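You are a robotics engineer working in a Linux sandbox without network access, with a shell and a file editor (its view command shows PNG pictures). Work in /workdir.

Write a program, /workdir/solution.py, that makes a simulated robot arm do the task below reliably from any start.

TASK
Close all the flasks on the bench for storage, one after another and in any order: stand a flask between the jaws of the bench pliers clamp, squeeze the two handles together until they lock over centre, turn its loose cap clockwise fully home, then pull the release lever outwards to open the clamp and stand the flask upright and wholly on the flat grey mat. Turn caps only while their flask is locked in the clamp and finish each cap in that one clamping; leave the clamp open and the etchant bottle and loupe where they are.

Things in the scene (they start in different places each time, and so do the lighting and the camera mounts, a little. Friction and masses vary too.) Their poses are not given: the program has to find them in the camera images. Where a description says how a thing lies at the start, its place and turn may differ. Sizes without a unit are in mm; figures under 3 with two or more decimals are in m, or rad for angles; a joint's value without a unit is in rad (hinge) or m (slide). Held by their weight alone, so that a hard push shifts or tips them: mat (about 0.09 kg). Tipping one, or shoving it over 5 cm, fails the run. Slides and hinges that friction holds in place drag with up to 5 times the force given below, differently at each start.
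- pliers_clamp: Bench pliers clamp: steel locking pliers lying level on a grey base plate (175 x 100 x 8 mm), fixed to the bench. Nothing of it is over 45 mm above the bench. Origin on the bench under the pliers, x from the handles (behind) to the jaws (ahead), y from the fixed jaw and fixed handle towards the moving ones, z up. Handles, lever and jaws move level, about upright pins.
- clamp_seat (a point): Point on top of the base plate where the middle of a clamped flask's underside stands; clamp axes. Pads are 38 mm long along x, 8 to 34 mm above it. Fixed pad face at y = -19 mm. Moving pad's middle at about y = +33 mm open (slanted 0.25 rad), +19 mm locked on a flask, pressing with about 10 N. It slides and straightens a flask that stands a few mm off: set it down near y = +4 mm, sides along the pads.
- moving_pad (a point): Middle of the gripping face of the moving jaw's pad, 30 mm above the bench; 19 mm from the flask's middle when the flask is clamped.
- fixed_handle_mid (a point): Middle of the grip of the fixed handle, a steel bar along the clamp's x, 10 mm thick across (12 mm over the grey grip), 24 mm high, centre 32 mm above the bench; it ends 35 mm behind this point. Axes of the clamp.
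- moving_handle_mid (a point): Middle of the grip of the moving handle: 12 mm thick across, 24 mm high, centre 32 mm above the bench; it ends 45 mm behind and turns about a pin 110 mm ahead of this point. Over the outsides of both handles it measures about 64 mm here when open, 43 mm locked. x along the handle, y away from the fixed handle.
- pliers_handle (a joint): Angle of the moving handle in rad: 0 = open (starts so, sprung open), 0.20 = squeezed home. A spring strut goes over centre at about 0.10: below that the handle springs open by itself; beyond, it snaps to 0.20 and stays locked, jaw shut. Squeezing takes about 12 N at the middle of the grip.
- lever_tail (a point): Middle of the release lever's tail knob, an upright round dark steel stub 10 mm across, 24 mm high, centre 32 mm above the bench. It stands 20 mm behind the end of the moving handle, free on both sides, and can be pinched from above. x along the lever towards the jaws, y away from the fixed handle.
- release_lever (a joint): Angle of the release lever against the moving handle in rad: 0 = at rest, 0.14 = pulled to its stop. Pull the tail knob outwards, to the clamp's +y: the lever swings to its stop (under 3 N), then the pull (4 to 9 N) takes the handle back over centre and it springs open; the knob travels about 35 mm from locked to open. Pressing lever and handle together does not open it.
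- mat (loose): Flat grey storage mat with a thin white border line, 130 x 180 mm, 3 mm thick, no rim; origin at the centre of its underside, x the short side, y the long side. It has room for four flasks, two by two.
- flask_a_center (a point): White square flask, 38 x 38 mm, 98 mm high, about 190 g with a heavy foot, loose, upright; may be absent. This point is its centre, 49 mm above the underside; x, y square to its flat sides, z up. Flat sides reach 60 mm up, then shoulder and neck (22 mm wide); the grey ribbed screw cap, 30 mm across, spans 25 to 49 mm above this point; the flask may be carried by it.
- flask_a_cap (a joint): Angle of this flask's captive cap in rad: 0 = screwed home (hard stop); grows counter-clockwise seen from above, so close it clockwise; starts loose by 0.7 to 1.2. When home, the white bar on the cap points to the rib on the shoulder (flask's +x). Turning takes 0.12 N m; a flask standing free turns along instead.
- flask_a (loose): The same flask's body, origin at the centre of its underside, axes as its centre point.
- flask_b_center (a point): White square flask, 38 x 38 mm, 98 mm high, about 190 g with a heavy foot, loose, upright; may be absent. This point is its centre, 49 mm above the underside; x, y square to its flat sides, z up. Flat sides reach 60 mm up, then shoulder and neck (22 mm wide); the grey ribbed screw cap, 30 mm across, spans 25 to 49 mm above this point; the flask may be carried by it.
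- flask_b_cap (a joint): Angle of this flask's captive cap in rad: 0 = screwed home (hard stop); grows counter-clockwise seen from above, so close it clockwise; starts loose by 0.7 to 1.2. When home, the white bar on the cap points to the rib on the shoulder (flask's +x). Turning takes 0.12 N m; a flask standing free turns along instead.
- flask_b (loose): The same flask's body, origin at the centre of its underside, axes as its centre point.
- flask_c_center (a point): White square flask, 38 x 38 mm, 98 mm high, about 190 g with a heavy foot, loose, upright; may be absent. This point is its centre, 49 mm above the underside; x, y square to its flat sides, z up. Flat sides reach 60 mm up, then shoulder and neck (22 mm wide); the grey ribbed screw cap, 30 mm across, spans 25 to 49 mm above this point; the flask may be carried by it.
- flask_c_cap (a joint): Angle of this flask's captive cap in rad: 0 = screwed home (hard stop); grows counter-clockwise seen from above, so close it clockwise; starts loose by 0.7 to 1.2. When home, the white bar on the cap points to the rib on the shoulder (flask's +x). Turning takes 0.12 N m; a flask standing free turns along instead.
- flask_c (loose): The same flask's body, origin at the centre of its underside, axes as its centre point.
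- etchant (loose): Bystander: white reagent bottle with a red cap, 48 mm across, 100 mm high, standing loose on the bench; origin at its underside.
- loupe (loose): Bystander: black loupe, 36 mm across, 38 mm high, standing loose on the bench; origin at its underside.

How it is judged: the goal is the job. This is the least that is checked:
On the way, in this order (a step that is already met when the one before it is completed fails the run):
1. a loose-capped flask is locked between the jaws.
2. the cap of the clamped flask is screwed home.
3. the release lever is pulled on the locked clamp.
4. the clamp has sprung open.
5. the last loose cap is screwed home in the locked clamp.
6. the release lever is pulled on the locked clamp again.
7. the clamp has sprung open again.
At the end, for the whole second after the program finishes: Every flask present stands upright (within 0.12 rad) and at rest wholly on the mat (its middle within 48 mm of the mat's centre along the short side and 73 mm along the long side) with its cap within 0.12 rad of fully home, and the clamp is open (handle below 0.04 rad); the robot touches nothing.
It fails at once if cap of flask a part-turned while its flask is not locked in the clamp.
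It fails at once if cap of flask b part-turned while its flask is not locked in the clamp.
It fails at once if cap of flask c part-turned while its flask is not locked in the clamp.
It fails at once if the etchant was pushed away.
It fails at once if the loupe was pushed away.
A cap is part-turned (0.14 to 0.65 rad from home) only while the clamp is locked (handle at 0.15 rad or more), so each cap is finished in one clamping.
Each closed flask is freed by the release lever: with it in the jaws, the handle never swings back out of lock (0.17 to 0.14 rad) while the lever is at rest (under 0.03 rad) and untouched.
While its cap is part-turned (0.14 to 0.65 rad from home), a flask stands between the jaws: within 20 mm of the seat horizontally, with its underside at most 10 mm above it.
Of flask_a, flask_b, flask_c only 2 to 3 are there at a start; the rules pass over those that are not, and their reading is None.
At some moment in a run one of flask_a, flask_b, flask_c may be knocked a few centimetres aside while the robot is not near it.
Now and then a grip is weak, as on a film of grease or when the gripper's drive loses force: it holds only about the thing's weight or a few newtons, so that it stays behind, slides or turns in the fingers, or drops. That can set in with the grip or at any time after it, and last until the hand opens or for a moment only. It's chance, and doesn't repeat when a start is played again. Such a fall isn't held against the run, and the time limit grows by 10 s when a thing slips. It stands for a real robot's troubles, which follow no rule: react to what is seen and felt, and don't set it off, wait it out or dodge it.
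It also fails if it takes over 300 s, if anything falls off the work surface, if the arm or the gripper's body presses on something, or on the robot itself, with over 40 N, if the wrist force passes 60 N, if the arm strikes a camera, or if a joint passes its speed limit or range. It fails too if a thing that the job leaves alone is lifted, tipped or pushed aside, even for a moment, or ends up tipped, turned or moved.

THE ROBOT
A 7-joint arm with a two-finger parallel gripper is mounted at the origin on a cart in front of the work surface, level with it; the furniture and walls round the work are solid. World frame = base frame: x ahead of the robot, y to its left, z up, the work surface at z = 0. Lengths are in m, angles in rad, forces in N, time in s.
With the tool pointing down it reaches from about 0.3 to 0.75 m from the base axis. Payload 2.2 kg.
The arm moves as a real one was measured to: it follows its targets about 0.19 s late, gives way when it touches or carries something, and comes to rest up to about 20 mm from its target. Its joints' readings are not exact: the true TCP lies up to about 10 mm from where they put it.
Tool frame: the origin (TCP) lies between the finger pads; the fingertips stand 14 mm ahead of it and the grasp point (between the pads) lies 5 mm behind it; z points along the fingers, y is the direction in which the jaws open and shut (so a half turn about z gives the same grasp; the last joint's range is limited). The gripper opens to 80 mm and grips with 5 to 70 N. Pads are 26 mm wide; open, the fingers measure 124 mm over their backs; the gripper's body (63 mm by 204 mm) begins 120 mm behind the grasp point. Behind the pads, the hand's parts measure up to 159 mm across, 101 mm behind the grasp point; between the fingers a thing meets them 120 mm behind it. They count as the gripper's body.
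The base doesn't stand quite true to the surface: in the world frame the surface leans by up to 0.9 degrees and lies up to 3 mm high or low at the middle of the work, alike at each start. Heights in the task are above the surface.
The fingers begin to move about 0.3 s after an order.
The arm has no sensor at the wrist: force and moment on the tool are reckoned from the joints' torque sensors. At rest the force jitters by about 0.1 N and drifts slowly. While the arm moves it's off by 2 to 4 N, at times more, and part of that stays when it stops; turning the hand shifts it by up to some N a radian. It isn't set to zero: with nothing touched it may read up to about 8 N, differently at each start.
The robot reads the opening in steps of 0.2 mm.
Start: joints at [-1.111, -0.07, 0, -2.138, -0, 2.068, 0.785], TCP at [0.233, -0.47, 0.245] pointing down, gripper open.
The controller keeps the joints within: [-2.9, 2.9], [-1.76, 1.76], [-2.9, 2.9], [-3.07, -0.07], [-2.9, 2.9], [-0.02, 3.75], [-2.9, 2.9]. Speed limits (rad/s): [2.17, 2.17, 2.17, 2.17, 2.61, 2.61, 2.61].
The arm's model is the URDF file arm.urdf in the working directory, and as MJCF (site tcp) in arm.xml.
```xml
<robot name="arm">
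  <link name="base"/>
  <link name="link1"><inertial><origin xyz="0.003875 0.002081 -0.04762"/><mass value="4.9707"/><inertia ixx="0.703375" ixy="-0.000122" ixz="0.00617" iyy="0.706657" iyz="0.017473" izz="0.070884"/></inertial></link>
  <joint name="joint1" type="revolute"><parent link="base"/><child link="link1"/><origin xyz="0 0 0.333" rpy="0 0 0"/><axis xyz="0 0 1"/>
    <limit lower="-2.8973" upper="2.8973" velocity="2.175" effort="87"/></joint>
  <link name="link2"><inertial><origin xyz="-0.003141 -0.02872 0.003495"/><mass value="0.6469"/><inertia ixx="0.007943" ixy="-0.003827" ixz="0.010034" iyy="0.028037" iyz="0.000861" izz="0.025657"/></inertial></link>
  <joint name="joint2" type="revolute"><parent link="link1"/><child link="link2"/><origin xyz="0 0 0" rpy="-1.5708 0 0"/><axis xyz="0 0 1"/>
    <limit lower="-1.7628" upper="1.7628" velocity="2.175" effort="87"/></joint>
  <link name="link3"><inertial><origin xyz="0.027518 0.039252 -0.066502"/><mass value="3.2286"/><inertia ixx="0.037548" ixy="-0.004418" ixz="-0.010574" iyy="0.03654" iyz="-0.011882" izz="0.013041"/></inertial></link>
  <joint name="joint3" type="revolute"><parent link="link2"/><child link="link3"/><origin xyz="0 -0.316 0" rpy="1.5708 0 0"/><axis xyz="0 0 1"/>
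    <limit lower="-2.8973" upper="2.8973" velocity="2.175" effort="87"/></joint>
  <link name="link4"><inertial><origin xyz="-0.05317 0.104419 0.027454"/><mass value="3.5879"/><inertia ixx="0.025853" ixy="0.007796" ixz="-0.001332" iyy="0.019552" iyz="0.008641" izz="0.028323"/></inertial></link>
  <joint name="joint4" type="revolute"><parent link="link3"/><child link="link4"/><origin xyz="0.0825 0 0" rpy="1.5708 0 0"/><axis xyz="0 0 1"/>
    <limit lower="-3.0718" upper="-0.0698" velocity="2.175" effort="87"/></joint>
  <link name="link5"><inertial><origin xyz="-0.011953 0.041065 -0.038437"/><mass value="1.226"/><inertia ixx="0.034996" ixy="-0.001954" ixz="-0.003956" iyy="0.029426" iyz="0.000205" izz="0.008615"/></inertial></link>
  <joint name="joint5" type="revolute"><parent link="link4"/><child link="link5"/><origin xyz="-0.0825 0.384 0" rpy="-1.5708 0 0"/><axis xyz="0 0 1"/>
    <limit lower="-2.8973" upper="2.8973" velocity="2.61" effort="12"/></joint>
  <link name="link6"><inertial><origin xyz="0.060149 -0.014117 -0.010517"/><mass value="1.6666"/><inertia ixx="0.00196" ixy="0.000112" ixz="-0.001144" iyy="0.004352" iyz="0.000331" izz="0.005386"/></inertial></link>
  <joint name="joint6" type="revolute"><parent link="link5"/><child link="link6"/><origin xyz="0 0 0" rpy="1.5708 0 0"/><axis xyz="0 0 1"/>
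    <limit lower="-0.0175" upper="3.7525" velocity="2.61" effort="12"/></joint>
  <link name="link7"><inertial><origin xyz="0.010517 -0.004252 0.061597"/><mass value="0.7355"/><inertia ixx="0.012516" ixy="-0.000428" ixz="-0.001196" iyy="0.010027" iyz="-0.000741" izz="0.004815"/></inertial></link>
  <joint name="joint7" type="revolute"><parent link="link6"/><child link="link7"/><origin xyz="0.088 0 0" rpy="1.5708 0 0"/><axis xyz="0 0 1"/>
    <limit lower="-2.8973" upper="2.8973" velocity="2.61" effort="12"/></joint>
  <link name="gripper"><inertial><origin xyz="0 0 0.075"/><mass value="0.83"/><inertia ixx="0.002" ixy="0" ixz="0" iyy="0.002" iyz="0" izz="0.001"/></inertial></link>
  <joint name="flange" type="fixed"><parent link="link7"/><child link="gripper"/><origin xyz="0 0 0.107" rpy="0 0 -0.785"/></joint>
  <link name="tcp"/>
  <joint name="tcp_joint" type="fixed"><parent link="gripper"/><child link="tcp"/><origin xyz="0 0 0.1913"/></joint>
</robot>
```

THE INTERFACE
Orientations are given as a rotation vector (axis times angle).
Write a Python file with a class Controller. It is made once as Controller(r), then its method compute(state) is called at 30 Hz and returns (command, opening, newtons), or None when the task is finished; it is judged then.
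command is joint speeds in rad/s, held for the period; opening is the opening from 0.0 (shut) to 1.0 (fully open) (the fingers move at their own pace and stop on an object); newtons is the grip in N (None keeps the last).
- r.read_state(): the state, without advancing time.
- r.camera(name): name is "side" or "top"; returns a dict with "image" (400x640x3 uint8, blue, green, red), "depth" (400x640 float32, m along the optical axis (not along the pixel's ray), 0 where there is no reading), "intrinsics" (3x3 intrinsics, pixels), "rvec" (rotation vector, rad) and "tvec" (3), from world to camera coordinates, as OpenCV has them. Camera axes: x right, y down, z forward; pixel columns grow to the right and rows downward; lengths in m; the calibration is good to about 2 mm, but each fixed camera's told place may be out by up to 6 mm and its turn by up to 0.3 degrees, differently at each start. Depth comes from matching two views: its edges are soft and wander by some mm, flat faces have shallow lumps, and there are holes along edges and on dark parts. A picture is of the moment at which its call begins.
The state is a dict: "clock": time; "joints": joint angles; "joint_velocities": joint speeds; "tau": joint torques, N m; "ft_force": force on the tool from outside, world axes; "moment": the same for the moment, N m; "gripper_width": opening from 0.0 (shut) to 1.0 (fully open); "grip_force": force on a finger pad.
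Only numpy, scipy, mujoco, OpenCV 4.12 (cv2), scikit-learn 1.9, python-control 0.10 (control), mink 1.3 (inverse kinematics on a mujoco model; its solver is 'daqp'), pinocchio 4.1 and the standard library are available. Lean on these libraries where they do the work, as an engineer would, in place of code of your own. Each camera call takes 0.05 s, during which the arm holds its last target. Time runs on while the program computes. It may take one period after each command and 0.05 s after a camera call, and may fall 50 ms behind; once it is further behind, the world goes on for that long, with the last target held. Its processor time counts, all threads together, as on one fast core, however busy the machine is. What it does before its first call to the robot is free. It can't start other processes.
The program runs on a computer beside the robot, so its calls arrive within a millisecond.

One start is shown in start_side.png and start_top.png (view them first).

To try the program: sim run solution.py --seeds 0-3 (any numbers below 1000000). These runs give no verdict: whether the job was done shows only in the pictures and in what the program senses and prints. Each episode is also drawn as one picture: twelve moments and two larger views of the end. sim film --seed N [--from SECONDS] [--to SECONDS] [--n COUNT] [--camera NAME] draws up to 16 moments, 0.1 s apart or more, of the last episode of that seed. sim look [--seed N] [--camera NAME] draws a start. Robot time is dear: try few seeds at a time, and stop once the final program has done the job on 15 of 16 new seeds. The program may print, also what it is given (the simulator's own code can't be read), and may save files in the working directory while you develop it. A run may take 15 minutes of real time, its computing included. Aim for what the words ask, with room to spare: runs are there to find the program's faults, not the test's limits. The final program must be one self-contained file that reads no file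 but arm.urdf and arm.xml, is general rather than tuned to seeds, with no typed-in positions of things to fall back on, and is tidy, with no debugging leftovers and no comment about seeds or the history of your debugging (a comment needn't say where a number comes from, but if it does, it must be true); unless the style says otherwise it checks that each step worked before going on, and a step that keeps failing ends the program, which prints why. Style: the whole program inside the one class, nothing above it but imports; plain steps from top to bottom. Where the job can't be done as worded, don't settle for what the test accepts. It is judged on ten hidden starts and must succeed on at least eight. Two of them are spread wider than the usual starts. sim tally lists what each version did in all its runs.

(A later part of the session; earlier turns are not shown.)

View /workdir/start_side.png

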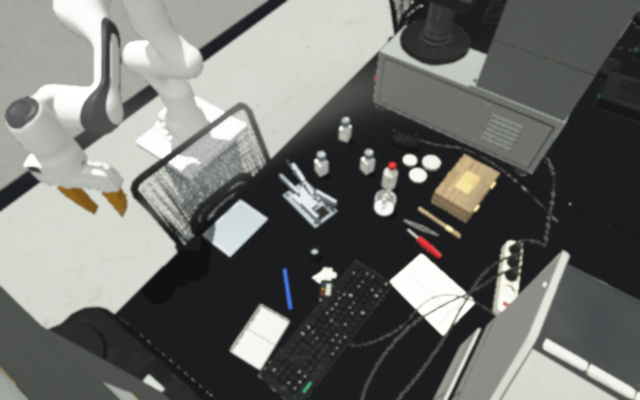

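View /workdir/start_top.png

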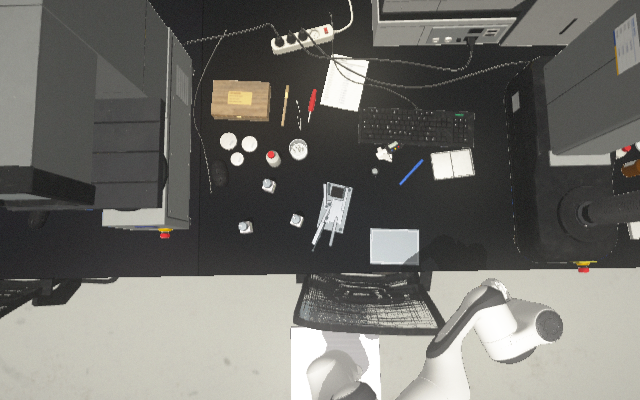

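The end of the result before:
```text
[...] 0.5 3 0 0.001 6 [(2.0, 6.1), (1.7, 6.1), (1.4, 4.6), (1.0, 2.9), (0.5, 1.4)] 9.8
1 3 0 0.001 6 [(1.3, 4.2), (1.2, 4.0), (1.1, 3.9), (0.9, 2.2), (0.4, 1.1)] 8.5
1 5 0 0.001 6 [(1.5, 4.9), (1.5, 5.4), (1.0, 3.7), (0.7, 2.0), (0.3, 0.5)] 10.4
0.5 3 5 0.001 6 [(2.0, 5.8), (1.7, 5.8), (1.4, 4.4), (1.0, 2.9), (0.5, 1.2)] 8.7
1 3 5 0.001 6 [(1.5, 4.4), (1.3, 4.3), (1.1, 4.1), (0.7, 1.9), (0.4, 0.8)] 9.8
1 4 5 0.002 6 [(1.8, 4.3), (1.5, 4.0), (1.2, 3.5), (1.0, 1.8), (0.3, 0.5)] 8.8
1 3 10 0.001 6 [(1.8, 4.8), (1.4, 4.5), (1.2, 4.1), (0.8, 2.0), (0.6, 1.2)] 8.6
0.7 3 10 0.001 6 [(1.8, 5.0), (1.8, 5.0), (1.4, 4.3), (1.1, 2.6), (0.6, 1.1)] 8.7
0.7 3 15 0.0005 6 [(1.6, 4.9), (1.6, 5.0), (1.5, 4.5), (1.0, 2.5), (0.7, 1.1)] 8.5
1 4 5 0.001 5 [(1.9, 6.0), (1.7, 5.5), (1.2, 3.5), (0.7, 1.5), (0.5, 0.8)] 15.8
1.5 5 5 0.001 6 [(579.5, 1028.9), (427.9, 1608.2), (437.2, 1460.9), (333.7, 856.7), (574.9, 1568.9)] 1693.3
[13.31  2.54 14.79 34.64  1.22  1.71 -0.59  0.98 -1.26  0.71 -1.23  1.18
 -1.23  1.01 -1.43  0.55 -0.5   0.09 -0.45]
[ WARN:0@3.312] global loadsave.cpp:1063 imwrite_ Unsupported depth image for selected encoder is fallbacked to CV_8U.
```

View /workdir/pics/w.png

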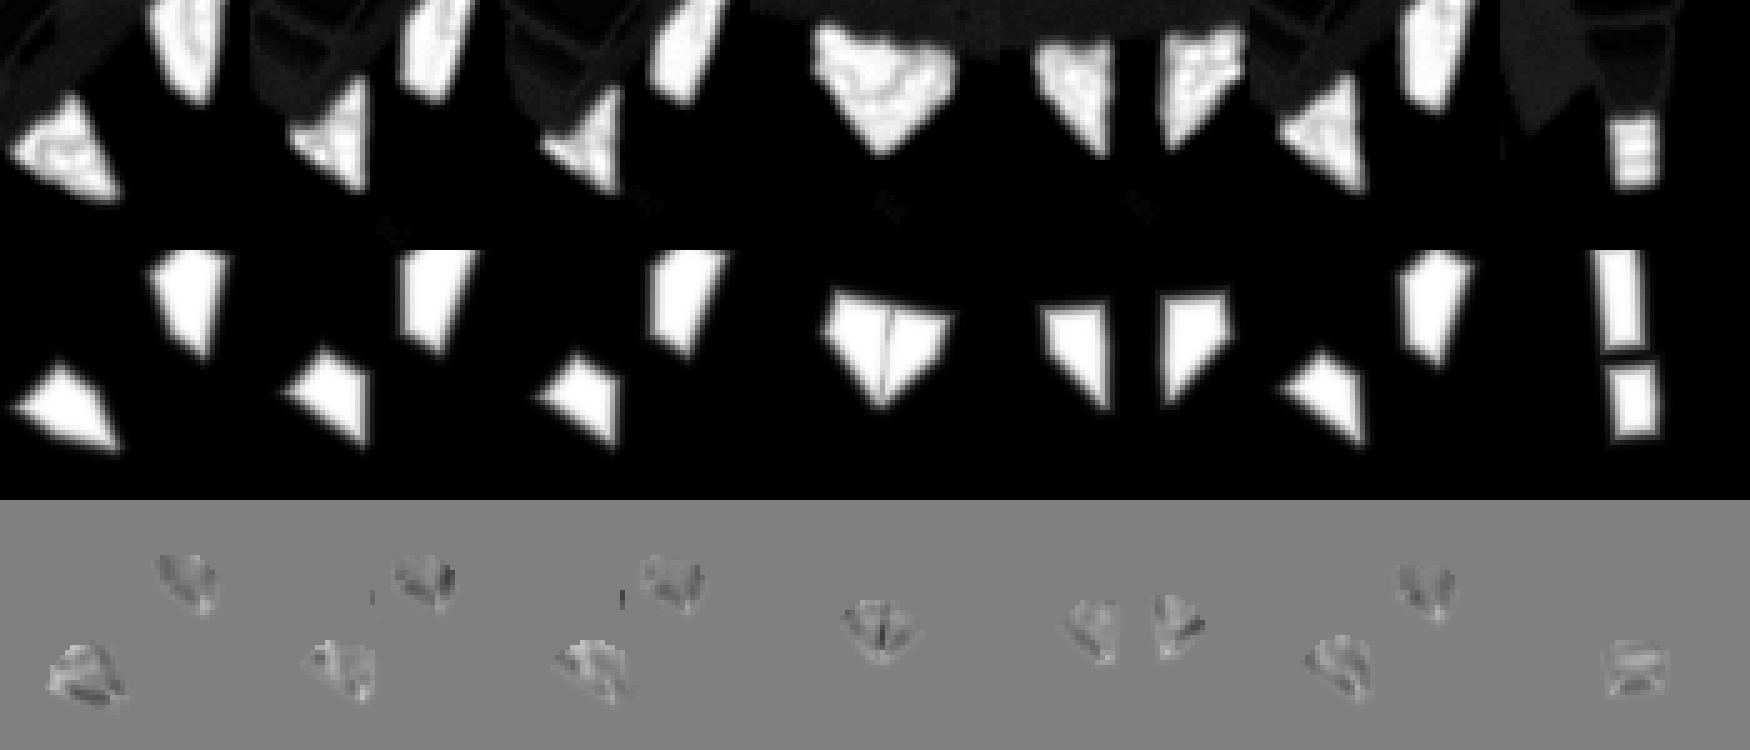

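```bash
cd /workdir; cat > dev/ident2.py <<'E'
from pl import *
log,pics=pickle.load(open(sys.argv[1],'rb'))[:2]
g=lambda k:np.array([l[k] for l in log]);t=g('clock');q=g('joints');cmd=g('cmd');v=np.gradient(q,t,axis=0);a=np.gradient(v,t,axis=0)
Kq=np.diag([40,30,50,25,35,25,10.])
c=np.array([np.interp(t-.1,t,cmd[:,j]) for j in range(7)]).T;A=[];B=[];JJ=[]
for i in range(len(t)):
    if log[i]['grip_force']>0:continue
    D.qpos[:]=q[i];D.qvel[:]=0;mujoco.mj_forward(m,D);J=np.zeros((6,7));mujoco.mj_jacSite(m,D,J[:3],J[3:],0);Ma=np.zeros(7);mujoco.mj_mulM(m,D,Ma,a[i]);e=c[i]-q[i]
    P=J[:3].T@J[:3];R=J[3:].T@J[3:]
    row=np.c_[-P@e,P@v[i],R@v[i],Ma,J[2],np.diag(v[i]),np.diag(np.sign(v[i])),np.eye(7)];k=abs(v[i])>.01
    A+=list(row[k]);B+=list((Kq@e+15*R@e)[k]);JJ+=list(np.where(k)[0])
A=np.array(A);B=np.array(B);JJ=np.array(JJ);x=np.linalg.lstsq(A,B)[0];print(x[:5].round(2),x[5:].reshape(3,7).round(2),sep='\n');print([(B-A@x)[JJ==j].std().round(3) for j in range(7)])
E
python3 -W ignore dev/ident2.py data/arm1.pkl
```

```text
[50.2  -3.52  2.07  0.36 -1.17]
[[ 6.41  5.31 10.31  6.21  0.    2.33  1.18]
 [ 0.23  0.59  0.31  0.35 -0.    0.72  0.37]
 [ 0.23 -1.08  0.31  0.61  0.    0.15  0.02]]
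[np.float64(0.108), np.float64(0.115), np.float64(0.072), np.float64(0.201), np.float64(nan), np.float64(0.09), np.float64(0.028)]
```

```bash
cd /workdir; cat > solution.py <<'E'
from collections import deque
from types import SimpleNamespace

import cv2
import mink
import mujoco
import numpy as np
from scipy import ndimage
from scipy.interpolate import RBFInterpolator
from scipy.optimize import least_squares, linear_sum_assignment
from scipy.spatial.transform import Rotation
from scipy.special import ndtr


class Controller:
    """Closes every flask in the bench pliers clamp and stores it on the mat.

    Places are given in the bench frame: the world as the top camera sees it, levelled so that
    the bench is z = 0. A thing's pose is (x, y, yaw); the hand's pose is (x, y, z, yaw) of the
    point between the fingertips. The steps are generators that yield once per control period.
    """

    class GiveUp(Exception):
        """A step kept failing."""

    DT = 1 / 30
    TRIES = 4

    # Points of the clamp, measured from the middle of its base plate.
    SEAT = (0.0575, 0.0)
    SEAT_OPEN = (0.0575, 0.0045)
    HANDLES_OPEN = (-0.105, 0.013)
    HANDLES_LOCKED = (-0.105, 0.001)
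    KNOB_LOCKED = (-0.176, 0.008)
    KNOB_PULLED = (-0.174, 0.048)
    PLATE_TOP = 0.008
    MAT_TOP = 0.003

    # Heights of the fingertips: on a flask's body (above its underside), and above the bench.
    BODY_GRIP = 0.043
    CAP_Z = 0.081
    HANDLE_Z = 0.025
    CLEAR_Z = 0.13

    PARK = (0.31, -0.45, 0.18, -0.4)  # the arm hides nothing from the cameras here
    REACH = ((0.30, 0.84), (-0.56, 0.50))  # the part of the bench that is searched
    CELL = 0.004

    def __init__(self, r):
        self.r = r
        model = mujoco.MjModel.from_xml_path("arm.xml")
        self.arm = mink.Configuration(model)
        self.tool_task = mink.FrameTask("tcp", "site", position_cost=1, orientation_cost=1)
        self.elbow_task = mink.PostureTask(model, cost=[0, 0, 0.1, 0, 0, 0, 0])
        self.elbow_task.set_target(np.zeros(7))
        self.grid = np.stack(np.meshgrid(*(np.arange(*span, self.CELL) for span in self.REACH), indexing="ij"), -1)
        self.arm_error = lambda places: np.zeros((1, 3))
        self.corrections = {"top": np.eye(4), "side": np.eye(4)}
        self.gap, self.newtons = 0.08, 20
        self.steps = self.job()

    def compute(self, state):
        self.state = state
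        try:
            return next(self.steps, None)
        except self.GiveUp as reason:
            print(f"Stopped: {reason}")
            return None

    def say(self, text):
        print(f"{self.state['clock']:6.1f} s  {text}")

    # ---------------------------------------------------------------- the job

    def job(self):
        self.start_servo()
        self.find_everything()
        yield from self.calibrate_hand()
        for _ in range(len(self.flasks) + 2 * self.TRIES):
            yield from self.survey()
            flask = self.next_flask()
            if flask is None:
                self.say("all flasks are closed and on the mat, and the clamp is open")
                return
            if not flask.closed:
                if not (yield from self.carry(flask, self.on_clamp(self.SEAT_OPEN, self.PLATE_TOP))):
                    continue
                yield from self.lock_clamp()
                flask.closed = yield from self.close_cap()
                yield from self.open_clamp()
                if not flask.closed:
                    continue
                flask.pose = self.on_clamp(self.SEAT, 0)[[0, 1, 3]]
            yield from self.carry(flask, self.place_on_mat(flask))
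        raise self.GiveUp("the flasks keep slipping or ending up in the wrong place")

    def find_everything(self):
        """Level both cameras on the bench, find the things, and make the cameras agree on them."""
        for name in self.corrections:
            self.corrections[name] = self.levelling(self.look(name))
        top, side = self.look("top"), self.look("side")
        self.clamp = self.find(top, self.clamp_shape(), 2 * np.pi, "clamp")
        self.mat = self.find(top, self.mat_shape(), np.pi, "mat")
        self.flasks = [SimpleNamespace(pose=pose, closed=False) for pose in self.find_flasks(top)]
        if not 2 <= len(self.flasks) <= 3:
            raise self.GiveUp(f"expected two or three flasks but see {len(self.flasks)}")
        seen = self.fit(side, side.bright, self.clamp_shape(), self.clamp).x
        self.corrections["side"][:2, 3] += self.clamp[:2] - seen[:2]
        self.map_bench(top)
        self.say(f"found the clamp, the mat and {len(self.flasks)} flasks")

    def calibrate_hand(self):
        """Learn how far the joints' readings misplace the fingertips: z by touch, x and y by sight."""
        eye = self.look("side", 1).eye
        places, errors = [], []
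        for near in (np.mean([flask.pose for flask in self.flasks], 0),
                     self.on_clamp(self.SEAT, 0), self.on_clamp(self.KNOB_LOCKED, 0)):
            x, y = self.free_spot(near)
            yaw = np.arctan2(eye[1] - y, eye[0] - x)
            self.gap = 0.0
            yield from self.travel((x, y, self.CLEAR_Z, yaw))
            yield from self.move((x, y, 0.03, yaw))
            if not (yield from self.touch_down(-0.035)):
                raise self.GiveUp("did not feel the bench under the fingertips")
            height_error = self.hand()[2]
            self.gap = 0.03
            yield from self.move((x, y, height_error + 0.06, yaw), within=0.002)
            yield from self.wait_for_fingers()
            hand = self.hand() - (0, 0, height_error, 0)
            seen = self.find_fingers(hand)
            if seen is not None:
                places.append(seen)
                errors.append((*(hand[:2] - seen), height_error))
        if len(places) < 2:
            raise self.GiveUp("the side camera does not see the fingers")
        yield from self.rise()
        self.arm_error = RBFInterpolator(places, errors, kernel="gaussian", epsilon=1.5, smoothing=0.005, degree=0)
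        self.goal[:3] -= self.arm_error([self.goal[:2]])[0]

    def survey(self):
        """Move the arm out of sight and see where everything is now."""
        yield from self.travel(self.PARK)
        yield from self.wait(0.3)
        top = self.look("top")
        self.mat = self.fit(top, top.bright, self.mat_shape(), self.mat).x
        seen = self.find_flasks(top)
        if len(seen) < len(self.flasks):
            raise self.GiveUp("a flask is nowhere to be seen")
        moved = [[np.sum((flask.pose - pose)[:2] ** 2) for pose in seen] for flask in self.flasks]
        for i, j in zip(*linear_sum_assignment(moved)):
            self.flasks[i].pose = seen[j]
        self.map_bench(top)

    def next_flask(self):
        """Of the flasks not yet closed and stored, the one nearest the jaws."""
        seat = self.on_clamp(self.SEAT, 0)
        waiting = [flask for flask in self.flasks if not (flask.closed and self.on_mat(flask.pose, 0.027))]
        return min(waiting, key=lambda flask: np.linalg.norm(flask.pose[:2] - seat[:2]), default=None)

    def carry(self, flask, place):
        """Take a flask by its flat sides and stand it at place (x, y, z, yaw). False if it is not there."""
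        if not (yield from self.pick_up(flask)):
            return False
        height = self.carrying_height(flask, place) + self.BODY_GRIP
        slipped = yield from self.move(self.at_height(height), speed=0.1, until=self.slipping)
        if not slipped:
            slipped = yield from self.move((*place[:2], height, place[3]), speed=0.16, within=0.001, until=self.slipping)
        if not slipped:
            slipped = yield from self.move(self.at_height(place[2] + self.BODY_GRIP + 0.045), within=0.001, until=self.slipping)
        if slipped:
            self.say("the flask slipped in the fingers")
        yield from self.touch_down(place[2] + self.BODY_GRIP - 0.02)
        flask.pose = self.hand()[[0, 1, 3]]
        stands = not slipped and abs(self.hand()[2] - place[2] - self.BODY_GRIP) < 0.006
        yield from self.let_go(0.056)
        return stands

    def pick_up(self, flask):
        """Grip a standing flask across the pair of sides with the most room, and lift it a little."""
        x, y, _ = flask.pose
        z = self.ground(flask.pose) + self.BODY_GRIP
        yaw = self.grip_yaw(flask)
        self.gap = 0.058
        yield from self.travel((x, y, 0.115, yaw), within=0.002)
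        yield from self.move((x, y, z, yaw), speed=0.08, within=0.001, until=self.blocked)
        yield from self.grip(30)
        if abs(self.width() - 0.038) < 0.003:
            if not (yield from self.move(self.at_height(z + 0.02), speed=0.05, until=self.slipping)):
                return True
        self.say(f"no hold on the flask (fingers {self.width() * 1000:.0f} mm apart)")
        yield from self.let_go(0.058)
        return False

    def lock_clamp(self):
        """Squeeze the handles; the hand shifts towards the fixed one as the fingers close."""
        for _ in range(self.TRIES):
            self.gap = 0.08
            yield from self.travel(self.on_clamp(self.HANDLES_OPEN, 0.058), within=0.0015)
            yield from self.move(self.at_height(self.HANDLE_Z), speed=0.06, within=0.002, until=self.blocked)
            self.gap, self.newtons = 0.0, 35
            yield from self.wait(0.2)
            yield from self.move(self.on_clamp(self.HANDLES_LOCKED, self.HANDLE_Z), firm=False)
            yield from self.wait_for_fingers()
            width = self.width()
            yield from self.let_go(0.07)
            if abs(width - 0.043) < 0.004:
                self.say("clamp locked")
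                return
            self.say(f"the handles did not lock ({width * 1000:.0f} mm across)")
        raise self.GiveUp("the clamp does not lock")

    def close_cap(self):
        self.gap = 0.05
        yield from self.travel(self.on_clamp(self.SEAT, 0.115, 0.7), within=0.002)
        yield from self.move(self.at_height(self.CAP_Z), speed=0.06, within=0.001, until=self.blocked)
        yield from self.grip(10)
        for _ in range(100):
            self.goal[3] -= 0.45 * self.DT
            yield from self.tick(False)
        yield from self.wait(0.5, False)
        yield from self.let_go(0.05)
        return True

    def open_clamp(self):
        """Pinch the release lever's knob and pull it outwards until the handle has sprung open."""
        for _ in range(self.TRIES):
            yield from self.rise()
            self.gap = 0.036
            yield from self.travel(self.on_clamp(self.KNOB_LOCKED, 0.058), within=0.002)
            yield from self.move(self.at_height(self.HANDLE_Z), speed=0.06, within=0.002, until=self.blocked)
            yield from self.grip(15)
            if abs(self.width() - 0.010) < 0.004:
                yield from self.move(self.on_clamp(self.KNOB_PULLED, self.HANDLE_Z, -0.2), speed=0.025)
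                yield from self.wait(0.3)
            yield from self.let_go(0.036)
            yield from self.travel(self.on_clamp(self.SEAT, self.CLEAR_Z))
            if self.clamp_is_open(self.look("side", 2)):
                self.say("clamp open")
                return
            self.say("the clamp is still locked")
        raise self.GiveUp("the clamp does not open")

    # ---------------------------------------------------------------- places

    def on_clamp(self, point, z, turn=0.0):
        """The hand pose at a point of the clamp, with the fingers closing across the clamp."""
        return np.array([*(self.clamp[:2] + self.turn(self.clamp[2]) @ point), z, self.wrap(self.clamp[2], np.pi) + turn])

    def on_mat(self, pose, margin):
        local = (pose[:2] - self.mat[:2]) @ self.turn(self.mat[2])
        return bool(np.all(np.abs(local) < np.array([0.065, 0.09]) - margin))

    def in_jaws(self, pose):
        return np.linalg.norm(pose[:2] - self.on_clamp(self.SEAT, 0)[:2]) < 0.03

    def ground(self, pose):
        return self.PLATE_TOP if self.in_jaws(pose) else self.MAT_TOP if self.on_mat(pose, 0) else 0.0

    def place_on_mat(self, flask):
        """The place well inside the mat, farthest from the jaws, that leaves room for flask and fingers."""
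        axes = self.turn(self.mat[2])
        places = np.array([(x, y) for x in (-0.029, 0, 0.029) for y in np.linspace(-0.048, 0.048, 5)]) @ axes.T + self.mat[:2]
        room = np.ones(len(places))
        for other in self.flasks:
            if other is not flask:
                room = np.minimum(room, (np.abs((places - other.pose[:2]) @ axes) / (0.062, 0.08)).max(1))
        far = np.linalg.norm(places - self.on_clamp(self.SEAT, 0)[:2], axis=1)
        return np.array([*places[np.argmax(room + 0.5 * far)], self.MAT_TOP, self.wrap(self.mat[2], np.pi)])

    def free_spot(self, near):
        """The spot of bare bench, within easy reach, that is nearest to a place."""
        spots = self.grid[(self.room > 0.045) & (np.abs(np.linalg.norm(self.grid, axis=-1) - 0.54) < 0.17)]
        return spots[np.argmin(np.linalg.norm(spots - near[:2], axis=1))]

    def obstacles_for(self, flask):
        return self.raised[np.linalg.norm(self.raised[:, :2] - flask.pose[:2], axis=1) > 0.036]

    def grip_yaw(self, flask):
        """The hand's yaw, square to the flask, that keeps the fingers farthest from tall things."""
        if self.in_jaws(flask.pose):
            return self.on_clamp(self.SEAT, 0)[3]
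        others = self.obstacles_for(flask)
        tall = others[others[:, 2] > 0.05, :2]
        yaws = self.wrap(flask.pose[2] + np.array([0, np.pi / 2]) - 0.4, np.pi) + 0.4

        def room(yaw):
            beside = np.abs((tall - flask.pose[:2]) @ self.turn(yaw)) - (0.015, 0.055)
            return np.min(beside.max(1), initial=0.025) - 0.002 * abs(yaw)

        return max(yaws, key=room)

    def carrying_height(self, flask, place):
        """Height of the flask's underside that clears the clamp and any tall thing on the way."""
        tall = [other.pose[:2] for other in self.flasks if other is not flask] + self.bottles
        way = np.linspace(flask.pose[:2], place[:2], 50)
        return 0.118 if np.linalg.norm(way[:, None] - tall, axis=2).min() < 0.052 else 0.06

    @staticmethod
    def turn(angle):
        return np.array([[np.cos(angle), -np.sin(angle)], [np.sin(angle), np.cos(angle)]])

    @staticmethod
    def wrap(angle, period):
        return (angle + period / 2) % period - period / 2

    # ---------------------------------------------------------------- seeing

    def look(self, name, count=4):
        """The average of a few frames, with the camera and its points in the bench frame."""
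        frames = [self.r.camera(name) for _ in range(count)]
        image = np.mean([frame["image"] for frame in frames], 0, dtype=np.float32)
        depths = np.array([frame["depth"] for frame in frames])
        depth = depths.sum(0) / np.maximum((depths > 0).sum(0), 1)
        depth[depth == 0] = np.nan
        lens = frames[0]["intrinsics"]
        told = np.c_[cv2.Rodrigues(frames[0]["rvec"])[0], frames[0]["tvec"]]
        to_camera = told @ np.linalg.inv(self.corrections[name])
        eye = -to_camera[:, :3].T @ to_camera[:, 3]
        rows, columns = np.indices(depth.shape)
        rays = np.dstack([columns, rows, np.ones_like(depth)]) @ (np.linalg.inv(lens).T @ to_camera[:, :3])
        points = eye + rays * depth[..., None]
        (x0, x1), (y0, y1) = self.REACH
        near = (points[..., 0] > x0) & (points[..., 0] < x1) & (points[..., 1] > y0) & (points[..., 1] < y1)
        grey = image.mean(2)
        grey -= np.median(grey[near])
        return SimpleNamespace(image=image, points=points, near=near, eye=eye, projection=lens @ to_camera,
                               dark=grey < 25, bright=self.coverage(np.minimum(grey, 120 if name == "top" else 255), 90),
                               blur=0.7 if name == "top" else 1.2)

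    @staticmethod
    def coverage(contrast, least):
        """How much of each pixel a thing covers: its contrast against the strongest close by."""
        contrast = np.maximum(contrast, 0)
        return contrast / np.maximum(cv2.dilate(contrast, np.ones((5, 5))), least)

    @staticmethod
    def pixels(view, points):
        projected = points @ view.projection[:, :3].T + view.projection[:, 3]
        return projected[..., :2] / projected[..., 2:]

    def from_above(self, view, picture):
        """A picture resampled onto the grid of the bench."""
        where = self.pixels(view, np.dstack([self.grid, np.zeros(self.grid.shape[:2])]))
        return cv2.remap(np.float32(picture), np.float32(where), None, cv2.INTER_LINEAR)

    def levelling(self, view):
        """The rigid motion that puts the bench, as this view has it, at z = 0."""
        points = view.points[view.near & view.dark & (np.abs(view.points[..., 2]) < 0.03)][::5]
        middle = np.array([*points[:, :2].mean(0), 0])
        terms = np.c_[points[:, :2] - middle[:2], np.ones(len(points))]
        slope_x, slope_y, height = least_squares(lambda plane: terms @ plane - points[:, 2], np.zeros(3),
                                                 loss="cauchy", f_scale=0.004).x
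        motion = np.eye(4)
        motion[:3, :3] = Rotation.from_rotvec([-slope_y, slope_x, 0]).as_matrix()
        motion[:3, 3] = middle - motion[:3, :3] @ (middle + (0, 0, height))
        return motion

    def map_bench(self, top):
        """Note what stands on the bench, and how much bare bench there is around each grid cell."""
        height = top.points[..., 2]
        self.raised = top.points[top.near & (height > 0.025) & (height < 0.15)]
        bare = ndimage.median_filter(top.dark & ~(np.abs(height) > 0.012), 3)
        self.room = ndimage.distance_transform_edt(self.from_above(top, bare) > 0.5) * self.CELL

    @staticmethod
    def bar(start, end, width, low, high):
        """Corners of a level bar from start to end; sizes in mm."""
        along = np.subtract(end, start)
        across = np.array([-along[1], along[0]]) * width / 2 / np.linalg.norm(along)
        return np.array([(*(p + side * across), z) for p in (start, end) for side in (-1, 1) for z in (low, high)]) / 1000

    def clamp_shape(self, locked=False):
        """Convex parts: base plate, fixed handle, moving handle, fixed jaw, moving jaw."""
        handle_end, jaw_end = ((-152, 16), (77, 31)) if locked else ((-150, 47), (75, 52))
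        return [self.bar((-87.5, 0), (87.5, 0), 100, 0, 8),
                self.bar((-142, -14.5), (-40, -14.5), 12, 20, 44), self.bar(handle_end, (2, 19), 12, 20, 44),
                self.bar((-7, -31), (77, -31), 11, 16, 42), self.bar((-7, 32), jaw_end, 11, 16, 42)]

    def mat_shape(self):
        return [self.bar((-65, 0), (65, 0), 180, 0, 3)]

    def flask_shape(self):
        cap = [(0.015 * np.cos(a), 0.015 * np.sin(a), z) for a in np.arange(12) * np.pi / 6 for z in (0.074, 0.098)]
        return [self.bar((-19, 0), (19, 0), 38, 0, 60), np.array(cap)]

    def silhouette(self, view, shape, pose, pixels):
        """How much of each pixel is covered by a shape standing at a pose."""
        inside = []
        for part in shape:
            corners = self.pixels(view, np.c_[part[:, :2] @ self.turn(pose[2]).T + pose[:2], part[:, 2]])
            hull = corners[cv2.convexHull(np.float32(corners), returnPoints=False)[:, 0]]
            normals = (np.roll(hull, -1, 0) - hull)[:, ::-1] * (-1, 1)
            normals /= np.linalg.norm(normals, axis=1, keepdims=True)
            inside.append((normals @ pixels.T - (hull * normals).sum(1)[:, None]).min(0))
        return ndtr(np.max(inside, 0) / view.blur)

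    def window(self, view, shape, pose, margin):
        """The pixels (column, row) of a box around a shape."""
        corners = np.vstack(shape)
        corners = self.pixels(view, np.c_[corners[:, :2] @ self.turn(pose[2]).T + pose[:2], corners[:, 2]])
        low = np.maximum(corners.min(0) - margin, 0).astype(int)
        high = np.minimum(corners.max(0) + margin + 1, view.dark.shape[::-1]).astype(int)
        return np.mgrid[low[0]:high[0], low[1]:high[1]].reshape(2, -1).T

    def fit(self, view, coverage, shape, guess):
        """Refine a pose until the shape's silhouette matches the picture."""
        pixels = self.window(view, shape, guess, 5)
        seen = coverage[pixels[:, 1], pixels[:, 0]]
        return least_squares(lambda pose: self.silhouette(view, shape, pose, pixels) - seen, guess,
                             x_scale=(0.003, 0.003, 0.1), loss="soft_l1", f_scale=0.3, ftol=1e-5, max_nfev=30)

    def find(self, top, shape, period, name):
        """Find a low, bright thing anywhere on the bench by its outline."""
        picture = self.from_above(top, top.bright * ~(top.points[..., 2] < -0.05))
        half = 45
        picture = np.pad(picture, half)
        best, guess = 0, None
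        for yaw in np.arange(-period / 2, period / 2, 0.1):
            body = np.zeros((2 * half + 1, 2 * half + 1), np.float32)
            for part in shape:
                cells = np.int32(np.round(part[:, :2] @ self.turn(yaw).T / self.CELL + half))
                cv2.fillConvexPoly(body, cv2.convexHull(cells[:, ::-1].copy()), 1)
            rim = cv2.dilate(body, np.ones((7, 7))) - body
            score = cv2.matchTemplate(picture, body / body.sum() - rim / rim.sum(), cv2.TM_CCORR)
            if score.max() > best:
                best, guess = score.max(), np.array([*self.grid.reshape(-1, 2)[score.argmax()], yaw])
        if best < 0.5:
            raise self.GiveUp(f"cannot find the {name}")
        return self.fit(top, top.bright, shape, guess).x

    def find_flasks(self, top):
        """Poses of the standing flasks: the narrow things about 10 cm tall that have no red cap."""
        height = top.points[..., 2]
        blobs, count = ndimage.label(top.near & ~top.dark & (height > 0.06) & (height < 0.16), np.ones((3, 3)))
        poses, self.bottles = [], []
        for blob in (blobs == label for label in range(1, count + 1)):
            points = top.points[blob]
            if len(points) < 20 or np.ptp(points[:, :2], axis=0).max() > 0.075 or points[:, 2].max() > 0.135:
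                continue
            middle = points[points[:, 2] > np.median(points[:, 2]), :2].mean(0)
            if np.sum(top.image[blob][:, 2] - top.image[blob][:, 1] > 60) > 8:
                self.bottles.append(middle)
            elif self.in_jaws(middle):
                poses.append(np.array([*middle, self.clamp[2]]))
            elif self.on_mat(middle, -0.025):
                poses.append(np.array([*middle, self.mat[2]]))
            else:
                fits = [self.fit(top, top.bright, self.flask_shape(), np.array([*middle, yaw])) for yaw in (-0.5, 0.02, 0.5)]
                poses.append(min(fits, key=lambda fit: fit.cost).x)
        return poses

    def find_fingers(self, hand):
        """Where (x, y) the side camera sees the orange fingertips, given their height; None if it does not."""
        side = self.look("side", 2)
        orange = self.coverage(side.image[..., 2] - side.image[..., 0], 50)
        inner = self.width() / 2
        shape = [np.array([(edge * half_width, sign * (inner + t), hand[2] + z)
                           for half_width, thickness, z in ((0.013, 0.0025, 0), (0.015, 0.0346, 0.07))
                           for edge in (-1, 1) for t in (0, thickness)]) for sign in (-1, 1)]
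        place = hand[:2]
        for _ in range(3):
            pixels = self.window(side, [part[:4] for part in shape], (*place, hand[3]), 6)
            seen = orange[pixels[:, 1], pixels[:, 0]]
            fit = least_squares(lambda xy: self.silhouette(side, shape, (*xy, hand[3]), pixels) - seen, place, x_scale=0.003)
            place = fit.x
        good = np.linalg.norm(place - hand[:2]) < 0.035 and np.sum(fit.fun ** 2) < 0.1 * np.sum(seen ** 2)
        return place if good else None

    def clamp_is_open(self, view):
        """Whether the moving handle's end is seen where it stands when open rather than when locked."""
        def brightness(locked):
            corners = self.clamp_shape(locked)[2]
            tops = np.linspace(corners[[1, 3]].mean(0), corners[[5, 7]].mean(0), 30)[1:7]
            tops[:, :2] = tops[:, :2] @ self.turn(self.clamp[2]).T + self.clamp[:2]
            return ndimage.map_coordinates(view.bright, self.pixels(view, tops).T[::-1], order=1).mean()

        return brightness(False) > brightness(True)

    # ---------------------------------------------------------------- feeling and gripping

    def width(self):
        return self.state["gripper_width"] * 0.08

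    def slipping(self):
        return self.width() < 0.035

    def blocked(self):
        """Whether something stops the hand on its way down."""
        wanted, got = self.trail[-7][0], self.trail[-1][1]
        return got - wanted > 0.004 and self.trail[-4][1] - got < 0.0005

    def wait_for_fingers(self):
        yield from self.wait(0.5, firm=False)
        widths = deque(maxlen=5)
        for _ in range(60):
            widths.append(self.width())
            if len(widths) == widths.maxlen and np.ptp(widths) < 0.0003:
                return
            yield from self.tick(firm=False)

    def grip(self, newtons):
        self.gap, self.newtons = 0.0, newtons
        yield from self.wait_for_fingers()

    def let_go(self, gap):
        self.gap = gap
        yield from self.wait_for_fingers()

    def touch_down(self, lowest):
        """Go down slowly until something stops the hand, then stop pressing. False if nothing does."""
        while self.goal[2] > lowest:
            self.goal[2] -= 0.03 * self.DT
            yield from self.tick()
            if self.blocked():
                self.goal[2] = self.hand()[2]
                self.trim = self.trail[-8][2]
                yield from self.wait(0.3, firm=False)
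                return True
        return False

    # ---------------------------------------------------------------- moving

    def at_height(self, z):
        return np.array([*self.goal[:2], z, self.goal[3]])

    def rise(self):
        if self.goal[2] < self.CLEAR_Z - 0.005:
            yield from self.move(self.at_height(self.CLEAR_Z), speed=0.12)

    def travel(self, pose, within=None):
        """Go up, across above everything on the bench, and down to a pose."""
        yield from self.rise()
        yield from self.move((*pose[:2], max(pose[2], self.CLEAR_Z), pose[3]))
        yield from self.move(pose, speed=0.12, within=within)

    def move(self, pose, speed=0.25, within=None, until=lambda: False, firm=True):
        """Move in a straight line and, if asked, settle to within a distance. True if until() ended it."""
        start, way = self.goal.copy(), np.array(pose) - self.goal
        length = np.linalg.norm(way[:3])
        count = int(np.ceil(max(length / speed, 2.6 * np.sqrt(length), abs(way[3]) / 0.7) / self.DT))
        for i in range(1, count + 1):
            self.goal = start + way * (1 - np.cos(np.pi * i / count)) / 2
            yield from self.tick(firm)
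            if until():
                return True
        for _ in range(75 if within else 0):
            if np.linalg.norm((self.hand() - self.goal)[:3]) < within and np.abs(self.state["joint_velocities"]).max() < 0.04:
                break
            yield from self.tick(firm)
            if until():
                return True
        return False

    def wait(self, seconds, firm=True):
        for _ in range(round(seconds / self.DT)):
            yield from self.tick(firm)

    def hand(self):
        """The hand's pose now."""
        self.arm.update(self.state["joints"])
        tool = self.arm.get_transform_frame_to_world("tcp", "site").as_matrix()
        tips = tool[:3, 3] + 0.014 * tool[:3, 2]
        return np.array([*(tips - self.arm_error([self.goal[:2]])[0]), np.arctan2(tool[1, 0], tool[0, 0])])

    def start_servo(self):
        self.target = self.state["joints"].copy()
        self.plan = deque([self.target] * 8, maxlen=8)
        self.trim = np.zeros(7)
        self.push = np.zeros(7)
        self.goal = np.zeros(4)
        self.goal = self.hand()
        self.trail = deque([(self.goal[2], self.goal[2], self.trim)] * 8, maxlen=8)

    def tick(self, firm=True):
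        """One control period towards self.goal.

        When firm, a PI loop on the joints makes up for friction and load; otherwise the arm keeps its own give.
        """
        rotation = Rotation.from_euler("xz", (np.pi, self.goal[3])).as_matrix()
        tcp = self.goal[:3] + self.arm_error([self.goal[:2]])[0] - 0.014 * rotation[:, 2]
        self.tool_task.set_target(mink.SE3.from_rotation_and_translation(mink.SO3.from_matrix(rotation), tcp))
        self.arm.update(self.plan[-1])
        for _ in range(2):
            self.arm.integrate_inplace(mink.solve_ik(self.arm, [self.tool_task, self.elbow_task], 1, "daqp", 1e-4), 1)
        self.plan.append(self.arm.q)
        if firm:
            error = np.mean(list(self.plan)[:3], 0) - self.state["joints"]  # the arm follows 0.2 s late
            self.trim = np.clip(self.trim + (3 * error + 5 * np.clip(error, -0.001, 0.001)) * self.DT, -0.1, 0.1)
            self.push = 0.7 * error
        else:
            self.push = 0.8 * self.push
        speeds = np.clip((self.plan[-1] + self.trim + self.push - self.target) / self.DT, -1.7, 1.7)
        self.target = self.target + speeds * self.DT
        yield speeds, self.gap / 0.08, self.newtons
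        self.trail.append((self.goal[2], self.hand()[2], self.trim))
E
cat > dev/off.py <<'E'
import sys,pickle,time,numpy as np,cv2;sys.path.insert(0,'.')
from solution import Controller
np.set_printoptions(suppress=True,linewidth=200)
class R:
    def __init__(s,d):s.d=d;s.i=0
    def camera(s,n):s.i+=1;return s.d[n][s.i%6]
def draw(c,v,im,shape,pose,k):
    for part in shape:
        p=c.pixels(v,np.c_[part[:,:2]@c.turn(pose[2]).T+pose[:2],part[:,2]]);cv2.polylines(im,[cv2.convexHull(np.int32((p+.5)*k))],True,(0,0,255),1)
if __name__=='__main__':
  T=[]
  for s in range(12):
    d=pickle.load(open(f'data/s{s}.pkl','rb'));c=Controller(R(d));c.state=d['st'];c.say=lambda t:0;t=time.process_time();c.find_everything();t=time.process_time()-t
    top,side=c.look('top'),c.look('side')
    df=lambda sh,p:((c.fit(side,side.bright,sh,p).x-p)*1e3).round(1)
    print(s,round(t,1),c.clamp.round(3),c.mat.round(3),df(c.clamp_shape(),c.clamp),df(c.mat_shape(),c.mat),*[df(c.flask_shape(),f.pose) for f in c.flasks],len(c.bottles),c.clamp_is_open(side))
    im=cv2.resize(top.image,None,fx=3,fy=3,interpolation=0).astype('u1')
    draw(c,top,im,c.clamp_shape(),c.clamp,3);draw(c,top,im,c.mat_shape(),c.mat,3)
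    for f in c.flasks:draw(c,top,im,c.flask_shape(),f.pose,3)
    for near in (np.mean([f.pose for f in c.flasks],0),c.on_clamp(c.SEAT,0),c.on_clamp(c.KNOB_LOCKED,0)):
        cv2.circle(im,np.int32(c.pixels(top,np.r_[c.free_spot(near),0])*3).tolist(),4,(0,255,0),-1)
    T.append(im[140*3:290*3,220*3:465*3])
  cv2.imwrite('pics/v.png',np.vstack([np.hstack(T[k:k+3]) for k in range(0,12,3)]))
E
OMP_NUM_THREADS=1 python3 dev/off.py
```

View /workdir/pics/v.png

```text
0 0.5 [ 0.596 -0.08  -0.171] [ 0.553 -0.328  0.134] [ 0.   0.  -5.4] [1.1 0.  3.9] [-1.6 -1.5  3.3] [-35.5  11.1 249.1] 1 True
1 0.5 [ 0.614 -0.025 -0.008] [ 0.431 -0.373 -0.059] [ -0.   -0.  -10.9] [-1.6 -3.2  0.8] [ 0.3  1.1 69.5] [-0.4  1.  37.7] 1 True
2 0.6 [ 0.623 -0.019 -0.143] [ 0.541 -0.23  -0.268] [-0. -0. -2.] [1.7 0.6 2.7] [ -1.4  -4.3 -89.6] [ -0.3  -5.6 -75.8] [ 0.5 -5.3 29.1] 1 True
3 0.6 [ 0.629 -0.083  0.047] [ 0.451 -0.258 -0.203] [ -0.   -0.  -14.1] [-0.3 -0.6 -2.3] [  0.8  -2.8 -85.5] [  0.1  -1.3 -96.7] [ 0.6 -2.4 58.6] 1 True
4 0.6 [ 0.643  0.051 -0.15 ] [ 0.564 -0.426 -0.198] [-0.  -0.  -0.9] [ 3.5 -0.7  5.4] [-3.2 -1.6 57.6] [-2.6 -3.2 47.1] [ -1.6  -3.2 150.7] 1 True
5 0.5 [0.604 0.121 0.056] [ 0.463 -0.38  -0.277] [ -0.  -0. -10.] [ 2.4 -3.   5.6] [ -2.2  -2.3 -37.6] [ -1.8  -2.5 -47.2] 1 True
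6 0.5 [ 0.61  -0.031  0.075] [ 0.481 -0.318 -0.099] [ -0.   -0.  -16.5] [-1.3  0.3 -5.4] [  1.3  -4.4 -31.7] [   0.1   -1.3 -125.8] [   2.2   -2.7 -117.8] 1 True
7 0.5 [ 0.636  0.109 -0.021] [ 0.449 -0.371  0.197] [  0.    0.  -14.5] [-0.3  0.4 -1.4] [-0.9 -1.8 17.7] [ -0.5  -3.6 -52.7] [-0.  -3.  35.2] 1 True
8 0.4 [0.608 0.034 0.176] [ 0.506 -0.317 -0.075] [ -0.   -0.  -12.8] [ 0.2 -2.6 -3.9] [-2.3 -2.  33.6] [ -2.1  -1.4 120.5] [  -0.6   -2.5 -201.9] 1 True
9 0.6 [ 0.668 -0.021  0.114] [ 0.553 -0.25   0.249] [-0. -0. -5.] [ 1.8 -2.3  7.4] [  -2.6   -2.1 -191.8] [ -3.6  -2.6 -57.9] [ -3.3  -2.6 171.6] 1 True
10 0.4 [ 0.586  0.03  -0.149] [ 0.563 -0.31   0.203] [-0.  -0.  -4.3] [ 2.  -0.3  4.3] [ -1.1  -3.3 -16.5] [-0.8 -2.8 21.9] [ -4.5   1.2 -42.9] 1 True
11 0.7 [ 0.728 -0.457  1.668] [ 0.512 -0.324 -0.221] [-0.1  0.9 -4.1] [-0.1 -8.4  3.9] [ -2.6  -9.  -27.3] [  -1.    -5.7 -224.8] [ -29.5    4.9 -359.6] 1 False
```

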